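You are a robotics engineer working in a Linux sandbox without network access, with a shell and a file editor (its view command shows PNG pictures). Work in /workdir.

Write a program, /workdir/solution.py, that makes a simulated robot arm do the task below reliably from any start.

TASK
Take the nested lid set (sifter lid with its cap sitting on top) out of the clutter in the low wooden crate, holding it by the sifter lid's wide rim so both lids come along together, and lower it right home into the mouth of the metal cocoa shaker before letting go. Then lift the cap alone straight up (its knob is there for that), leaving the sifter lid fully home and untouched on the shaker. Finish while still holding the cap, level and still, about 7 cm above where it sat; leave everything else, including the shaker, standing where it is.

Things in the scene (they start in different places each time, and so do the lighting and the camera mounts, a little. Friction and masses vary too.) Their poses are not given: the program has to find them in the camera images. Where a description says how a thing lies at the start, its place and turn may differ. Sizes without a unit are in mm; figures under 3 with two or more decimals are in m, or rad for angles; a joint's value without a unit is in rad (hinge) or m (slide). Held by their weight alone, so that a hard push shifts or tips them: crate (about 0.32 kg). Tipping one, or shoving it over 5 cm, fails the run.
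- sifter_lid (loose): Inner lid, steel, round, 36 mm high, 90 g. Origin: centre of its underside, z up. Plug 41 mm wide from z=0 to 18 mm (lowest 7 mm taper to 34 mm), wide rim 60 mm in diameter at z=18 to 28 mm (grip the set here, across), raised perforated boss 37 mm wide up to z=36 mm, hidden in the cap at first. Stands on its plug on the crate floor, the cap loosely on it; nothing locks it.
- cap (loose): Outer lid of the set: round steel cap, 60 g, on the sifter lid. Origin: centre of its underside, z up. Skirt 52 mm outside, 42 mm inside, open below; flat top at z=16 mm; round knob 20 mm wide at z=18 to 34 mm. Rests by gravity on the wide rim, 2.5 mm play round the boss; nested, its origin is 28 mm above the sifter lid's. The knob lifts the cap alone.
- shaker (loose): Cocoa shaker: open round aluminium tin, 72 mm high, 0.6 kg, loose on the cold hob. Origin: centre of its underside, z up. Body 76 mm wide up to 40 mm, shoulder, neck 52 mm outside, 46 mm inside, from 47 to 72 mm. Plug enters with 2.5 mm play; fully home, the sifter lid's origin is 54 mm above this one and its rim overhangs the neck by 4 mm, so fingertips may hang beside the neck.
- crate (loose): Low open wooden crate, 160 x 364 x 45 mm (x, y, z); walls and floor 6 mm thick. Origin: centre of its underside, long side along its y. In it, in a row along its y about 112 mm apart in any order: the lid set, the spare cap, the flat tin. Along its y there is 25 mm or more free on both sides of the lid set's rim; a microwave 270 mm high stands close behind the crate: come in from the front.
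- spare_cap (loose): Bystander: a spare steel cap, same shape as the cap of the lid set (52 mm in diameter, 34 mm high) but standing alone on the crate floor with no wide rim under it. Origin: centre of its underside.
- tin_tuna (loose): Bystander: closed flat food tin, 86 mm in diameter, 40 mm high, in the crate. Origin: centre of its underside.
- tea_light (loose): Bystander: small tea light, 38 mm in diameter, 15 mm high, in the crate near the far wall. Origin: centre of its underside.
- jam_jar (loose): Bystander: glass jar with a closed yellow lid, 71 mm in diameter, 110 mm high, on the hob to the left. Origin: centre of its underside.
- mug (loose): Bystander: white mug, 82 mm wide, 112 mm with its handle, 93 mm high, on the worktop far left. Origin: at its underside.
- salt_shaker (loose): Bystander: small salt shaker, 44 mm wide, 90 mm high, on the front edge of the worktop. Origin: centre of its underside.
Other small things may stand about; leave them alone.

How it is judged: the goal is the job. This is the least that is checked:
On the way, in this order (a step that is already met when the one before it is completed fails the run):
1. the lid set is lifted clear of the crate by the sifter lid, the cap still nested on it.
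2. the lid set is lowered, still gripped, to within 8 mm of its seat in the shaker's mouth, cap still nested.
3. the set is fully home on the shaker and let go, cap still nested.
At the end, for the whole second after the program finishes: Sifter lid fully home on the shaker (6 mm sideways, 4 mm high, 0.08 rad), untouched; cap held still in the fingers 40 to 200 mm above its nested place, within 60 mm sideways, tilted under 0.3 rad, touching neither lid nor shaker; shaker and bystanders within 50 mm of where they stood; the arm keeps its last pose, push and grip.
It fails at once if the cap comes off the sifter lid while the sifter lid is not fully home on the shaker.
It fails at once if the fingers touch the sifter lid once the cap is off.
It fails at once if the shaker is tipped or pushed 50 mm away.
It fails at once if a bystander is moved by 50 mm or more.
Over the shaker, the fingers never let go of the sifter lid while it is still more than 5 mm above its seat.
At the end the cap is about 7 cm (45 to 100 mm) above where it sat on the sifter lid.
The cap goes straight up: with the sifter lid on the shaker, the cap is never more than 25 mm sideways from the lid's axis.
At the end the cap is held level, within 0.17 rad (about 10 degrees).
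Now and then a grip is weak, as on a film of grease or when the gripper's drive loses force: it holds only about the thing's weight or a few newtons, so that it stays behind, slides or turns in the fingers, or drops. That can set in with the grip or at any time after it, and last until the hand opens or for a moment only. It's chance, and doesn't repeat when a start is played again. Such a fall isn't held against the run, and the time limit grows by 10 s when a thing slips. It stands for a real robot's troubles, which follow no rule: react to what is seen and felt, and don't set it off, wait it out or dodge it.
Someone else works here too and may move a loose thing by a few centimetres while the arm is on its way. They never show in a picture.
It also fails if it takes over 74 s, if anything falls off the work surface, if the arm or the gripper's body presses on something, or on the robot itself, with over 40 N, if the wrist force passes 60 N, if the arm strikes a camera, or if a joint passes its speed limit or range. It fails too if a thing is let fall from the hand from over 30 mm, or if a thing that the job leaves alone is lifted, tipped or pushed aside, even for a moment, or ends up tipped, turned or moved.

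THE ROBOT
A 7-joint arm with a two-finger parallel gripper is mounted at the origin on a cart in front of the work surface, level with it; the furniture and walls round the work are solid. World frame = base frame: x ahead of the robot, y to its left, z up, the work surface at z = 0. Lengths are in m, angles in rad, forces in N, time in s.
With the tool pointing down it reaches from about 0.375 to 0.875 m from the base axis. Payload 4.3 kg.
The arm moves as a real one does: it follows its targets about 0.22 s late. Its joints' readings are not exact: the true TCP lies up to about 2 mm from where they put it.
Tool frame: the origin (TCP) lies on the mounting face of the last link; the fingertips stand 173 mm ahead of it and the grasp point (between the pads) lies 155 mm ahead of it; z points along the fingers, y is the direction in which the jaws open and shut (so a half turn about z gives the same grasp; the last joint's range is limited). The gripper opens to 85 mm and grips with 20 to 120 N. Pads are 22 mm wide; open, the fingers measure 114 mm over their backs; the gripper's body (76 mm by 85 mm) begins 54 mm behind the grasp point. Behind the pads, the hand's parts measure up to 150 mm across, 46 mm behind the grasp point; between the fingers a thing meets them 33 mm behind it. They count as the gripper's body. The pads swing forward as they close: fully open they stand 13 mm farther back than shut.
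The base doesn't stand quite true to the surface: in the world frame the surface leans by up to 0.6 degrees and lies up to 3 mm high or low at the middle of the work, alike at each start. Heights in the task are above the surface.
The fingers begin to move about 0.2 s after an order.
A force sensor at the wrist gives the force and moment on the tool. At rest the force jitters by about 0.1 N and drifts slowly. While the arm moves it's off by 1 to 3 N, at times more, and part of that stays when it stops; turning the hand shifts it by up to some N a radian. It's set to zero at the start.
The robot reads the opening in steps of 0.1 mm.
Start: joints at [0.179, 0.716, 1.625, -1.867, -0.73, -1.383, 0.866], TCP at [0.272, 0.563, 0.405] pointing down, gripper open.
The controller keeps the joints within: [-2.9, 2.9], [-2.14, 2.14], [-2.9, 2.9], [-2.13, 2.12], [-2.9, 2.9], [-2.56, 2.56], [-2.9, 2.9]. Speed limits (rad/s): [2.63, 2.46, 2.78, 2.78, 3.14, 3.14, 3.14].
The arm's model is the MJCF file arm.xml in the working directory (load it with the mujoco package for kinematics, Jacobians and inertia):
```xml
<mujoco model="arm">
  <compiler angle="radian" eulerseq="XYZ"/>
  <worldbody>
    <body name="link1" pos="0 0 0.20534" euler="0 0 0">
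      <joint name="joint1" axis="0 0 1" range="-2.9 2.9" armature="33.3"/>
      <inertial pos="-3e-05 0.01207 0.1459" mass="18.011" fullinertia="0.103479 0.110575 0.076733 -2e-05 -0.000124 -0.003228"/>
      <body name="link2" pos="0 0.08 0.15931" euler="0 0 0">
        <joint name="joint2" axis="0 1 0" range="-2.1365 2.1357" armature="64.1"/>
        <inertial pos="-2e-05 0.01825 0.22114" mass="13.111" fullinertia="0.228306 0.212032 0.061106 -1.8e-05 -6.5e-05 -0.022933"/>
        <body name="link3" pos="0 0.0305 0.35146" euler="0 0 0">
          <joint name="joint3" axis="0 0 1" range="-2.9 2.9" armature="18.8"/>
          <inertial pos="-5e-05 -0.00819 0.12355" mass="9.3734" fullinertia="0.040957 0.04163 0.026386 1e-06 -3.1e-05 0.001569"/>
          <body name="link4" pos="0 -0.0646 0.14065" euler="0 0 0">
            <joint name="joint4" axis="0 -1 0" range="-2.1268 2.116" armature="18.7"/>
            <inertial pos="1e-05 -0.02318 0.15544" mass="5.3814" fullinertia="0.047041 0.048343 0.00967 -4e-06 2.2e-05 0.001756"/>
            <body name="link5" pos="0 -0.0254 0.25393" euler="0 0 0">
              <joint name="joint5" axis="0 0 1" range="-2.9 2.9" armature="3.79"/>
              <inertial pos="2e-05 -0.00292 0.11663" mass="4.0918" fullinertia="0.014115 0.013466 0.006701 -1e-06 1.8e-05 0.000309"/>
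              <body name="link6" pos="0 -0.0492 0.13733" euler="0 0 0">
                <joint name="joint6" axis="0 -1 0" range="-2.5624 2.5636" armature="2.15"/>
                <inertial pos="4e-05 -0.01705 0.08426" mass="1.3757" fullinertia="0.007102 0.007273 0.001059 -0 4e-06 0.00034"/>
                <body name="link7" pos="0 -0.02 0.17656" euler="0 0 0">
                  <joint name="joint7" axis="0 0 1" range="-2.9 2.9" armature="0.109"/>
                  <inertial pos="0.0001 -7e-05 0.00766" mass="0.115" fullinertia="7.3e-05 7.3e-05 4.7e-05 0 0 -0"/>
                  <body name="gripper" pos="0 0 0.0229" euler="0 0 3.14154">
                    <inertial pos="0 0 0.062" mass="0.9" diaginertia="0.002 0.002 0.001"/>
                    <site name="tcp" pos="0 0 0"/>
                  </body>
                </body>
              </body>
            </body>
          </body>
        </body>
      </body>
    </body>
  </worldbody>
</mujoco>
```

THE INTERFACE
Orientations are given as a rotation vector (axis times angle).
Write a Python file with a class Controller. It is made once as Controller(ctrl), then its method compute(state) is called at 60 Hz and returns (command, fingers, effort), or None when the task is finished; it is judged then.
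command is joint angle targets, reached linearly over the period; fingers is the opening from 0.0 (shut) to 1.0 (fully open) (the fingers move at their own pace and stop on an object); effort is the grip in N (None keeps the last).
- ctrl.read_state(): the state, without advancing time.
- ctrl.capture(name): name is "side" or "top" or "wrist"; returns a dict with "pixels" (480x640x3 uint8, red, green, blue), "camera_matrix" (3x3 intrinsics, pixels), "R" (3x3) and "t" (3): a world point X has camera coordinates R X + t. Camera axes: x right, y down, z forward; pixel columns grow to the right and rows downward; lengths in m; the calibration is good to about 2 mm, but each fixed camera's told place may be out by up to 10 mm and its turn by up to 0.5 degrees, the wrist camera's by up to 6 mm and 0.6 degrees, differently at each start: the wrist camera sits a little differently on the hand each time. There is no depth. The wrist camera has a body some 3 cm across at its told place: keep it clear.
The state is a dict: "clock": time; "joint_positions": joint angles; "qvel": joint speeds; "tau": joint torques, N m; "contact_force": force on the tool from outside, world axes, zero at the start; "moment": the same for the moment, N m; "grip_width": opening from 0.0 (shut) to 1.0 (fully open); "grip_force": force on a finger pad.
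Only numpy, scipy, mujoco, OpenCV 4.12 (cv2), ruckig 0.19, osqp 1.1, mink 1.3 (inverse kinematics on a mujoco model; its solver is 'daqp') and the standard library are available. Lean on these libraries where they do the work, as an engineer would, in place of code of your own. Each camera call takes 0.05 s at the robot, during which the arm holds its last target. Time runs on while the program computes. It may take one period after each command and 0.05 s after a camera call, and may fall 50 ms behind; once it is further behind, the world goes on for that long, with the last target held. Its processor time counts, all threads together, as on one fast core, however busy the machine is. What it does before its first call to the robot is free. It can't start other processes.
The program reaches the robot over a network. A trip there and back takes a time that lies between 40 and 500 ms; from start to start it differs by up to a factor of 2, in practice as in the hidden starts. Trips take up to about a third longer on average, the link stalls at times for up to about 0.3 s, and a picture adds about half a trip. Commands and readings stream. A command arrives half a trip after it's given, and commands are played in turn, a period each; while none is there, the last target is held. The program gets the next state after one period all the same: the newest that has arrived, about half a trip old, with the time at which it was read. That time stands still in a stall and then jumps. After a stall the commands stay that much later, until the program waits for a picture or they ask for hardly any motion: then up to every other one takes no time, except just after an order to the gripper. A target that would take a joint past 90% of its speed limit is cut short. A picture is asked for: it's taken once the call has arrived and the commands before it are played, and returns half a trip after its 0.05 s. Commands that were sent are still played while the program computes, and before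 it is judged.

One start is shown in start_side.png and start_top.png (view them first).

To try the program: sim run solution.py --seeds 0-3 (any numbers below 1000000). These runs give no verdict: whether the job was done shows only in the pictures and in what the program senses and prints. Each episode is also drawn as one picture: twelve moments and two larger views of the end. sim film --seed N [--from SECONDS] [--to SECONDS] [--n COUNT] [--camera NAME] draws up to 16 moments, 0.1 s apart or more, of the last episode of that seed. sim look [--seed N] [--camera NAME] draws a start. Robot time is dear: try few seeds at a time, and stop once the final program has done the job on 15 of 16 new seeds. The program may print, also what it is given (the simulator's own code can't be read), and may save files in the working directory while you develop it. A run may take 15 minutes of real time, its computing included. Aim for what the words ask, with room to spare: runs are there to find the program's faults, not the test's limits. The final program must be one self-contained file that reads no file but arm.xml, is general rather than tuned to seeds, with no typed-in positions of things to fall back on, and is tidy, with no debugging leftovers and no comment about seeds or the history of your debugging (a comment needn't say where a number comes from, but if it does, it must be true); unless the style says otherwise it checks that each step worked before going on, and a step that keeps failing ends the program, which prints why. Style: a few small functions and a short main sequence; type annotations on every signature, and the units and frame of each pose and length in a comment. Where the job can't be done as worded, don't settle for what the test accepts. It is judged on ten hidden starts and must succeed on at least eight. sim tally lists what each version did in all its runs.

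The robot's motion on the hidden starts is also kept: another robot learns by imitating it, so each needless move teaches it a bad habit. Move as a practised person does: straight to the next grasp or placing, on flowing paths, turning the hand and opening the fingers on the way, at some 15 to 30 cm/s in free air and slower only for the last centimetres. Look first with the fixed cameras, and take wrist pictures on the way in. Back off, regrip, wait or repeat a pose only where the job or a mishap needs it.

View /workdir/start_side.png

View /workdir/start_top.png

```bash
cd /workdir; ls -la; cat arm.xml | head -50; sim --help; nproc; python -V
```

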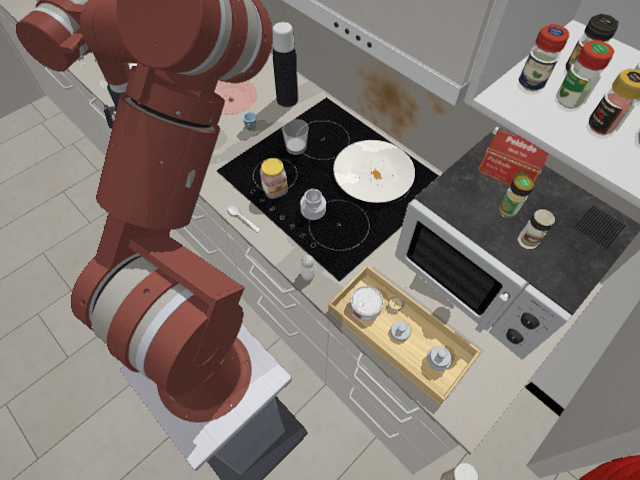

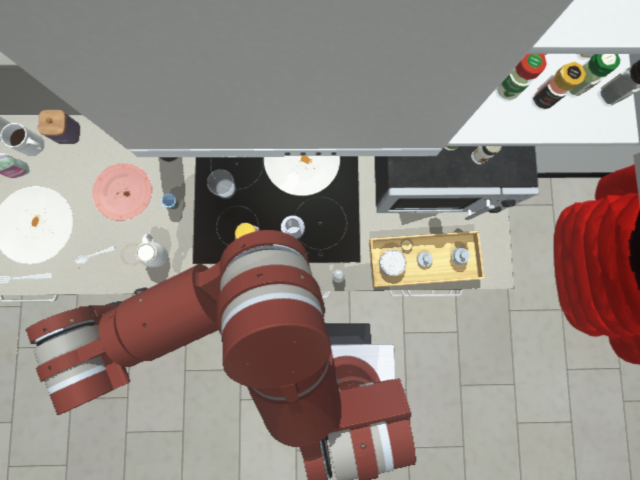

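```text
total 824
drwxr-xr-x  3 agent agent   4096 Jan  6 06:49 .
drwxr-xr-x 23 root  root    4096 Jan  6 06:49 ..
-rw-r--r--  1 agent agent   2425 Jan  1  1970 arm.xml
drwxr-xr-x  2 agent agent   4096 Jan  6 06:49 pics
-rw-r--r--  1 agent agent 510344 Jan  1  1970 start_side.png
-rw-r--r--  1 agent agent 313951 Jan  1  1970 start_top.png
<mujoco model="arm">
  <compiler angle="radian" eulerseq="XYZ"/>
  <worldbody>
    <body name="link1" pos="0 0 0.20534" euler="0 0 0">
      <joint name="joint1" axis="0 0 1" range="-2.9 2.9" armature="33.3"/>
      <inertial pos="-3e-05 0.01207 0.1459" mass="18.011" fullinertia="0.103479 0.110575 0.076733 -2e-05 -0.000124 -0.003228"/>
      <body name="link2" pos="0 0.08 0.15931" euler="0 0 0">
        <joint name="joint2" axis="0 1 0" range="-2.1365 2.1357" armature="64.1"/>
        <inertial pos="-2e-05 0.01825 0.22114" mass="13.111" fullinertia="0.228306 0.212032 0.061106 -1.8e-05 -6.5e-05 -0.022933"/>
        <body name="link3" pos="0 0.0305 0.35146" euler="0 0 0">
          <joint name="joint3" axis="0 0 1" range="-2.9 2.9" armature="18.8"/>
          <inertial pos="-5e-05 -0.00819 0.12355" mass="9.3734" fullinertia="0.040957 0.04163 0.026386 1e-06 -3.1e-05 0.001569"/>
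          <body name="link4" pos="0 -0.0646 0.14065" euler="0 0 0">
            <joint name="joint4" axis="0 -1 0" range="-2.1268 2.116" armature="18.7"/>
            <inertial pos="1e-05 -0.02318 0.15544" mass="5.3814" fullinertia="0.047041 0.048343 0.00967 -4e-06 2.2e-05 0.001756"/>
            <body name="link5" pos="0 -0.0254 0.25393" euler="0 0 0">
              <joint name="joint5" axis="0 0 1" range="-2.9 2.9" armature="3.79"/>
              <inertial pos="2e-05 -0.00292 0.11663" mass="4.0918" fullinertia="0.014115 0.013466 0.006701 -1e-06 1.8e-05 0.000309"/>
              <body name="link6" pos="0 -0.0492 0.13733" euler="0 0 0">
                <joint name="joint6" axis="0 -1 0" range="-2.5624 2.5636" armature="2.15"/>
                <inertial pos="4e-05 -0.01705 0.08426" mass="1.3757" fullinertia="0.007102 0.007273 0.001059 -0 4e-06 0.00034"/>
                <body name="link7" pos="0 -0.02 0.17656" euler="0 0 0">
                  <joint name="joint7" axis="0 0 1" range="-2.9 2.9" armature="0.109"/>
                  <inertial pos="0.0001 -7e-05 0.00766" mass="0.115" fullinertia="7.3e-05 7.3e-05 4.7e-05 0 0 -0"/>
                  <body name="gripper" pos="0 0 0.0229" euler="0 0 3.14154">
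                    <inertial pos="0 0 0.062" mass="0.9" diaginertia="0.002 0.002 0.001"/>
                    <site name="tcp" pos="0 0 0"/>
                  </body>
                </body>
              </body>
            </body>
          </body>
        </body>
      </body>
    </body>
  </worldbody>
</mujoco>usage: sim [-h] {run,look,film,tally} ...

positional arguments:
  {run,look,film,tally}

options:
  -h, --help            show this help message and exit
4
Python 3.13.15
```

```bash
cd /workdir; for c in run look film tally; do sim $c --help; done; ls pics; sim tally; pip list 2>/dev/null
```

```text
usage: sim run [-h] [--seeds SEEDS] [--film] program

positional arguments:
  program

options:
  -h, --help     show this help message and exit
  --seeds SEEDS
  --film
usage: sim look [-h] [--seed SEED] [--camera CAMERA]

options:
  -h, --help       show this help message and exit
  --seed SEED
  --camera CAMERA
usage: sim film [-h] [--seed SEED] [--from START] [--to STOP] [--n N]
                [--camera CAMERA]

options:
  -h, --help       show this help message and exit
  --seed SEED
  --from START
  --to STOP
  --n N
  --camera CAMERA
usage: sim tally [-h] [program]

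positional arguments:
  program

options:
  -h, --help  show this help message and exit
no runs yet
```

```bash
cd /workdir; for s in 1 2 3; do sim look --seed $s; done; sim look --seed 1 --camera wrist; ls -la pics
```

```text
picture: /workdir/pics/look_1.png
picture: /workdir/pics/look_2.png
picture: /workdir/pics/look_3.png
picture: /workdir/pics/look_4.png
total 1984
drwxr-xr-x 2 agent agent   4096 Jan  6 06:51 .
drwxr-xr-x 3 agent agent   4096 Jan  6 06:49 ..
-rw-r--r-- 1 agent agent 512094 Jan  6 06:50 look_1.png
-rw-r--r-- 1 agent agent 520924 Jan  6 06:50 look_2.png
-rw-r--r-- 1 agent agent 514081 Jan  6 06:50 look_3.png
-rw-r--r-- 1 agent agent 465307 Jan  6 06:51 look_4.png
```

View /workdir/pics/look_1.png

View /workdir/pics/look_2.png

View /workdir/pics/look_3.png

View /workdir/pics/look_4.png

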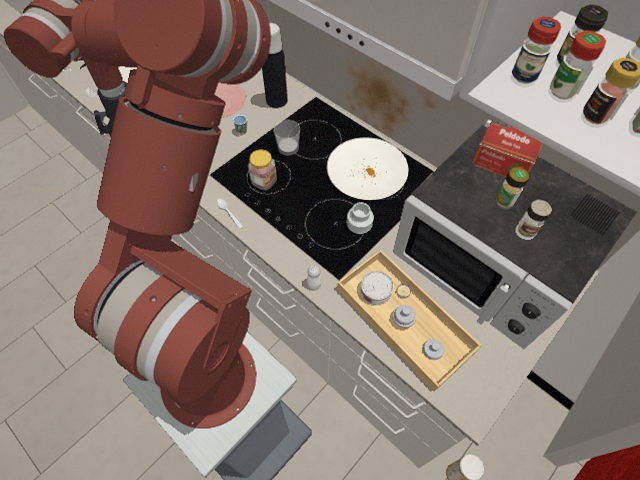

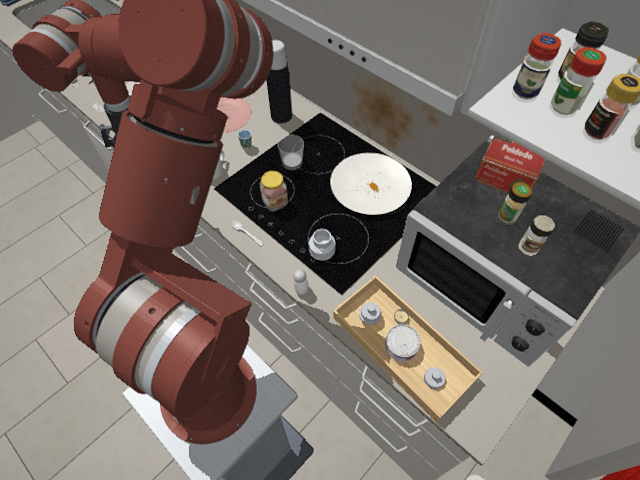

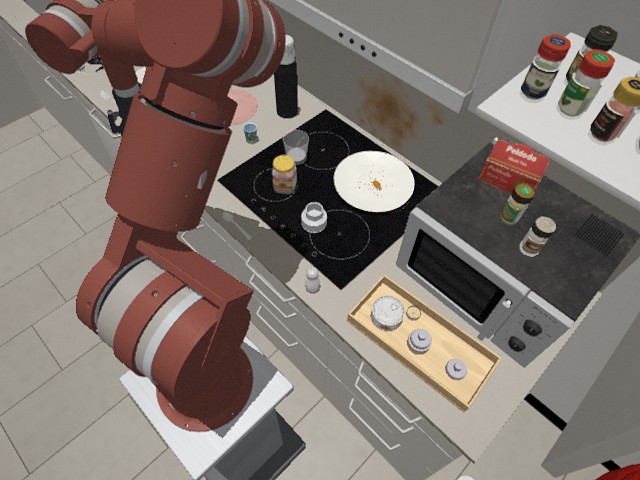

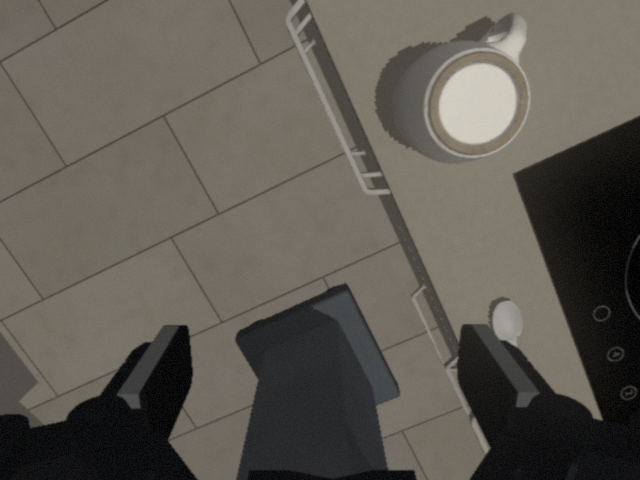

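```bash
cd /workdir; mkdir -p dev data; cat > dev/grab.py <<'E'
import numpy as np, pickle, time, os
class Controller:
    def __init__(s, ctrl):
        s.c=ctrl; st=ctrl.read_state(); print(st)
        d={'state':st}
        for n in ('side','top','wrist'):
            d[n]=ctrl.capture(n); print(n, ctrl.read_state()['clock'], d[n].keys())
            print(d[n]['camera_matrix'].round(1).tolist(), (-d[n]['R'].T@d[n]['t']).round(4), d[n]['R'].round(3).tolist())
        pickle.dump(d,open('data/grab_%d.pkl'%(time.time_ns()),'wb'))
        s.n=0
    def compute(s, st):
        s.n+=1
        if s.n>5: return None
        print(st['clock'])
        return st['joint_positions'],1.0,None
E
time sim run dev/grab.py --seeds 0-5; ls data
```

```text
seed 0: ran (1.87 s)
  peaks (forces smoothed over 0.04 s; joint_speed as a share of its limit): {'wrist_N': 0.04, 'joint_speed': 0.0}
  printed:
    {'clock': 0.0, 'joint_positions': array([ 0.17857971,  0.71621473,  1.62433101, -1.86707857, -0.72986138,
           -1.38332812,  0.865919  ]), 'qvel': array([-7.31586251e-04, -3.02941531e-04, -5.16811941e-04, -1.71003180e-05,
            3.05656018e-04,  2.38208196e-04,  1.91532827e-04]), 'tau': array([ 1.03421863e+00, -8.79390058e+01,  2.66597394e+01,  2.93041685e+01,
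           -1.67149488e+00,  3.65536941e-02,  1.20092574e-02]), 'contact_force': array([0., 0., 0.]), 'moment': array([-0.00278157, -0.00179922, -0.00418392]), 'grip_force': 0.0, 'grip_width': 1.0004683840749415}
    side 0.1167 dict_keys(['pixels', 'camera_matrix', 'R', 't'])
    [[465.4, 0.0, 318.3], [0.0, 465.4, 238.2], [0.0, 0.0, 1.0]] [-0.0674 -0.4228  1.1395] [[0.671, -0.742, -0.008], [-0.62, -0.554, -0.555], [0.407, 0.378, -0.832]]
    top 0.25 dict_keys(['pixels', 'camera_matrix', 'R', 't'])
    [[407.8, 0.0, 324.9], [0.0, 407.8, 241.7], [0.0, 0.0, 1.0]] [0.3352 0.1124 1.3588] [[-0.0, -1.0, 0.01], [-0.993, -0.001, -0.119], [0.119, -0.01, -0.993]]
    wrist 0.4333 dict_keys(['pixels', 'camera_matrix', 'R', 't'])
    [[454.7, 0.0, 315.7], [0.0, 454.7, 236.5], [0.0, 0.0, 1.0]] [0.2995 0.6336 0.3728] [[0.9, -0.435, -0.001], [-0.416, -0.861, 0.294], [-0.128, -0.264, -0.956]]
    0.4333
    0.45
    0.4667
    0.4833
    0.4917
seed 1: ran (1.82 s)
  peaks (forces smoothed over 0.04 s; joint_speed as a share of its limit): {'wrist_N': 0.04, 'joint_speed': 0.0}
  printed:
    {'clock': 0.0, 'joint_positions': array([ 0.17859188,  0.71622588,  1.62431404, -1.86709068, -0.72985794,
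           -1.38329594,  0.86589495]), 'qvel': array([-6.23259936e-04, -2.78314755e-05,  8.96515234e-04,  6.23752851e-04,
            3.98644057e-04, -3.24089952e-04,  4.03763824e-04]), 'tau': array([ 1.03598002e+00, -8.79258994e+01,  2.66660401e+01,  2.93197702e+01,
           -1.65981987e+00,  4.15874665e-02,  1.18040466e-02]), 'contact_force': array([0., 0., 0.]), 'moment': array([ 0.00412874, -0.00944636,  0.0027948 ]), 'grip_force': 0.0, 'grip_width': 1.0004683840749415}
    side 0.1083 dict_keys(['pixels', 'camera_matrix', 'R', 't'])
    [[465.4, 0.0, 318.3], [0.0, 465.4, 238.2], [0.0, 0.0, 1.0]] [-0.0499 -0.418   1.1632] [[0.68, -0.733, 0.004], [-0.62, -0.578, -0.53], [0.391, 0.358, -0.848]]
    top 0.2417 dict_keys(['pixels', 'camera_matrix', 'R', 't'])
    [[407.8, 0.0, 324.9], [0.0, 407.8, 241.7], [0.0, 0.0, 1.0]] [0.3301 0.1032 1.3512] [[-0.019, -1.0, 0.01], [-0.995, 0.018, -0.095], [0.094, -0.012, -0.995]]
    wrist 0.375 dict_keys(['pixels', 'camera_matrix', 'R', 't'])
    [[454.7, 0.0, 315.7], [0.0, 454.7, 236.5], [0.0, 0.0, 1.0]] [0.2995 0.6336 0.3728] [[0.9, -0.435, -0.001], [-0.416, -0.861, 0.294], [-0.128, -0.264, -0.956]]
    0.375
    0.3833
    0.4083
    0.425
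    0.4333
seed 2: ran (1.92 s)
  peaks (forces smoothed over 0.04 s; joint_speed as a share of its limit): {'wrist_N': 0.04, 'joint_speed': 0.0}
  printed:
    {'clock': 0.0, 'joint_positions': array([ 0.17860825,  0.71622629,  1.62432187, -1.8670797 , -0.72987118,
           -1.38328618,  0.86590306]), 'qvel': array([ 0.00047098,  0.00026773,  0.00054063, -0.00055716,  0.0003072 ,
           -0.00070207,  0.00017478]), 'tau': array([ 1.03398218e+00, -8.79379296e+01,  2.66464516e+01,  2.93040255e+01,
           -1.66790424e+00,  3.74432062e-02, -2.16737680e-03]), 'contact_force': array([0., 0., 0.]), 'moment': array([ 0.00103981,  0.00542474, -0.00295452]), 'grip_force': 0.0, 'grip_width': 1.0004683840749415}
    side 0.2083 dict_keys(['pixels', 'camera_matrix', 'R', 't'])
    [[465.4, 0.0, 318.3], [0.0, 465.4, 238.2], [0.0, 0.0, 1.0]] [-0.0437 -0.4206  1.159 ] [[0.694, -0.72, -0.002], [-0.594, -0.571, -0.567], [0.407, 0.395, -0.823]]
    top 0.3417 dict_keys(['pixels', 'camera_matrix', 'R', 't'])
    [[407.8, 0.0, 324.9], [0.0, 407.8, 241.7], [0.0, 0.0, 1.0]] [0.3197 0.094  1.3846] [[-0.03, -1.0, 0.001], [-0.993, 0.03, -0.117], [0.117, -0.004, -0.993]]
    wrist 0.4833 dict_keys(['pixels', 'camera_matrix', 'R', 't'])
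    [[454.7, 0.0, 315.7], [0.0, 454.7, 236.5], [0.0, 0.0, 1.0]] [0.2995 0.6336 0.3728] [[0.9, -0.435, -0.001], [-0.416, -0.861, 0.294], [-0.128, -0.264, -0.956]]
    0.4833
    0.5
    0.5167
    0.525
    0.55
seed 3: ran (1.79 s)
  peaks (forces smoothed over 0.04 s; joint_speed as a share of its limit): {'wrist_N': 0.05, 'joint_speed': 0.0}
  printed:
    {'clock': 0.0, 'joint_positions': array([ 0.17859645,  0.7162241 ,  1.62430972, -1.86708109, -0.72984157,
           -1.38330235,  0.86590689]), 'qvel': array([ 8.43041775e-05,  4.13935880e-04, -4.94954780e-05, -3.84678097e-04,
           -5.16995292e-05, -1.33712208e-03,  7.81711574e-05]), 'tau': array([ 1.04728859e+00, -8.79323327e+01,  2.66532943e+01,  2.92920561e+01,
           -1.66824499e+00,  4.50504845e-02,  1.45394065e-02]), 'contact_force': array([0., 0., 0.]), 'moment': array([-0.00274785, -0.00382001, -0.00584146]), 'grip_force': 0.0, 'grip_width': 1.0004683840749415}
    side 0.1 dict_keys(['pixels', 'camera_matrix', 'R', 't'])
    [[465.4, 0.0, 318.3], [0.0, 465.4, 238.2], [0.0, 0.0, 1.0]] [-0.068  -0.4213  1.1563] [[0.711, -0.703, 0.032], [-0.57, -0.602, -0.559], [0.412, 0.379, -0.829]]
    top 0.2167 dict_keys(['pixels', 'camera_matrix', 'R', 't'])
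    [[407.8, 0.0, 324.9], [0.0, 407.8, 241.7], [0.0, 0.0, 1.0]] [0.3345 0.0938 1.3787] [[-0.012, -1.0, 0.007], [-0.995, 0.012, -0.102], [0.102, -0.008, -0.995]]
    wrist 0.35 dict_keys(['pixels', 'camera_matrix', 'R', 't'])
    [[454.7, 0.0, 315.7], [0.0, 454.7, 236.5], [0.0, 0.0, 1.0]] [0.2995 0.6336 0.3728] [[0.9, -0.435, -0.001], [-0.416, -0.861, 0.294], [-0.128, -0.264, -0.956]]
    0.35
    0.3667
    0.3833
    0.4
    0.4167
seed 4: ran (1.76 s)
  peaks (forces smoothed over 0.04 s; joint_speed as a share of its limit): {'wrist_N': 0.04, 'joint_speed': 0.0}
  printed:
    {'clock': 0.0, 'joint_positions': array([ 0.17859474,  0.71622639,  1.62431843, -1.86707133, -0.7298554 ,
           -1.38330318,  0.86588049]), 'qvel': array([-2.04982371e-04, -3.25105645e-04, -2.43393743e-04,  1.57608785e-04,
            2.32414332e-04, -1.03477986e-03,  7.62504593e-05]), 'tau': array([ 1.03868564e+00, -8.79485366e+01,  2.66485048e+01,  2.93064291e+01,
           -1.67420725e+00,  5.46975035e-02, -5.34239841e-03]), 'contact_force': array([0., 0., 0.]), 'moment': array([ 0.01085003, -0.00779295,  0.01165169]), 'grip_force': 0.0, 'grip_width': 1.0004683840749415}
    side 0.1083 dict_keys(['pixels', 'camera_matrix', 'R', 't'])
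    [[465.4, 0.0, 318.3], [0.0, 465.4, 238.2], [0.0, 0.0, 1.0]] [-0.061  -0.4181  1.1638] [[0.684, -0.729, 0.018], [-0.601, -0.578, -0.552], [0.412, 0.367, -0.834]]
    top 0.2167 dict_keys(['pixels', 'camera_matrix', 'R', 't'])
    [[407.8, 0.0, 324.9], [0.0, 407.8, 241.7], [0.0, 0.0, 1.0]] [0.3331 0.1008 1.3461] [[-0.035, -0.999, 0.013], [-0.992, 0.034, -0.121], [0.121, -0.017, -0.993]]
    wrist 0.3333 dict_keys(['pixels', 'camera_matrix', 'R', 't'])
    [[454.7, 0.0, 315.7], [0.0, 454.7, 236.5], [0.0, 0.0, 1.0]] [0.2995 0.6336 0.3728] [[0.9, -0.435, -0.001], [-0.416, -0.861, 0.294], [-0.128, -0.264, -0.956]]
    0.3333
    0.35
    0.3667
    0.375
    0.4
seed 5: ran (2.02 s)
  peaks (forces smoothed over 0.04 s; joint_speed as a share of its limit): {'wrist_N': 0.04, 'joint_speed': 0.0}
  printed:
    {'clock': 0.0, 'joint_positions': array([ 0.17859737,  0.71621349,  1.62431527, -1.86709964, -0.72985309,
           -1.38331847,  0.86587681]), 'qvel': array([-3.54145392e-04, -6.52799231e-04,  3.21960722e-04, -2.86482873e-05,
            2.74829382e-04, -1.82069091e-03, -3.53247301e-04]), 'tau': array([ 1.04415228e+00, -8.79517199e+01,  2.66605170e+01,  2.92860233e+01,
           -1.67657233e+00,  3.41882552e-02,  1.73577775e-02]), 'contact_force': array([0., 0., 0.]), 'moment': array([-0.00091695,  0.00245439,  0.00393441]), 'grip_force': 0.0, 'grip_width': 1.0004683840749415}
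    side 0.1083 dict_keys(['pixels', 'camera_matrix', 'R', 't'])
    [[465.4, 0.0, 318.3], [0.0, 465.4, 238.2], [0.0, 0.0, 1.0]] [-0.041  -0.4287  1.1514] [[0.717, -0.697, -0.004], [-0.581, -0.594, -0.557], [0.386, 0.401, -0.831]]
    top 0.4583 dict_keys(['pixels', 'camera_matrix', 'R', 't'])
    [[407.8, 0.0, 324.9], [0.0, 407.8, 241.7], [0.0, 0.0, 1.0]] [0.3086 0.1005 1.3772] [[-0.023, -1.0, 0.01], [-0.992, 0.021, -0.128], [0.127, -0.013, -0.992]]
    wrist 0.5833 dict_keys(['pixels', 'camera_matrix', 'R', 't'])
    [[454.7, 0.0, 315.7], [0.0, 454.7, 236.5], [0.0, 0.0, 1.0]] [0.2995 0.6336 0.3728] [[0.9, -0.435, -0.001], [-0.416, -0.861, 0.294], [-0.128, -0.264, -0.956]]
    0.5833
    0.6
    0.6167
    0.6333
    0.65
seed 0 drawn, picture: /workdir/pics/film_6_0.png
seed 1 drawn, picture: /workdir/pics/film_6_1.png
seed 2 drawn, picture: /workdir/pics/film_6_2.png
seed 3 drawn, picture: /workdir/pics/film_6_3.png
seed 4 drawn, picture: /workdir/pics/film_6_4.png
seed 5 drawn, picture: /workdir/pics/film_6_5.png
6 run
grab_1799218307378882172.pkl
grab_1799218307542008232.pkl
grab_1799218308812409305.pkl
grab_1799218311798840729.pkl
grab_1799218323482529479.pkl
grab_1799218325400563475.pkl

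real	1m13.681s
user	0m0.044s
sys	0m0.016s
```

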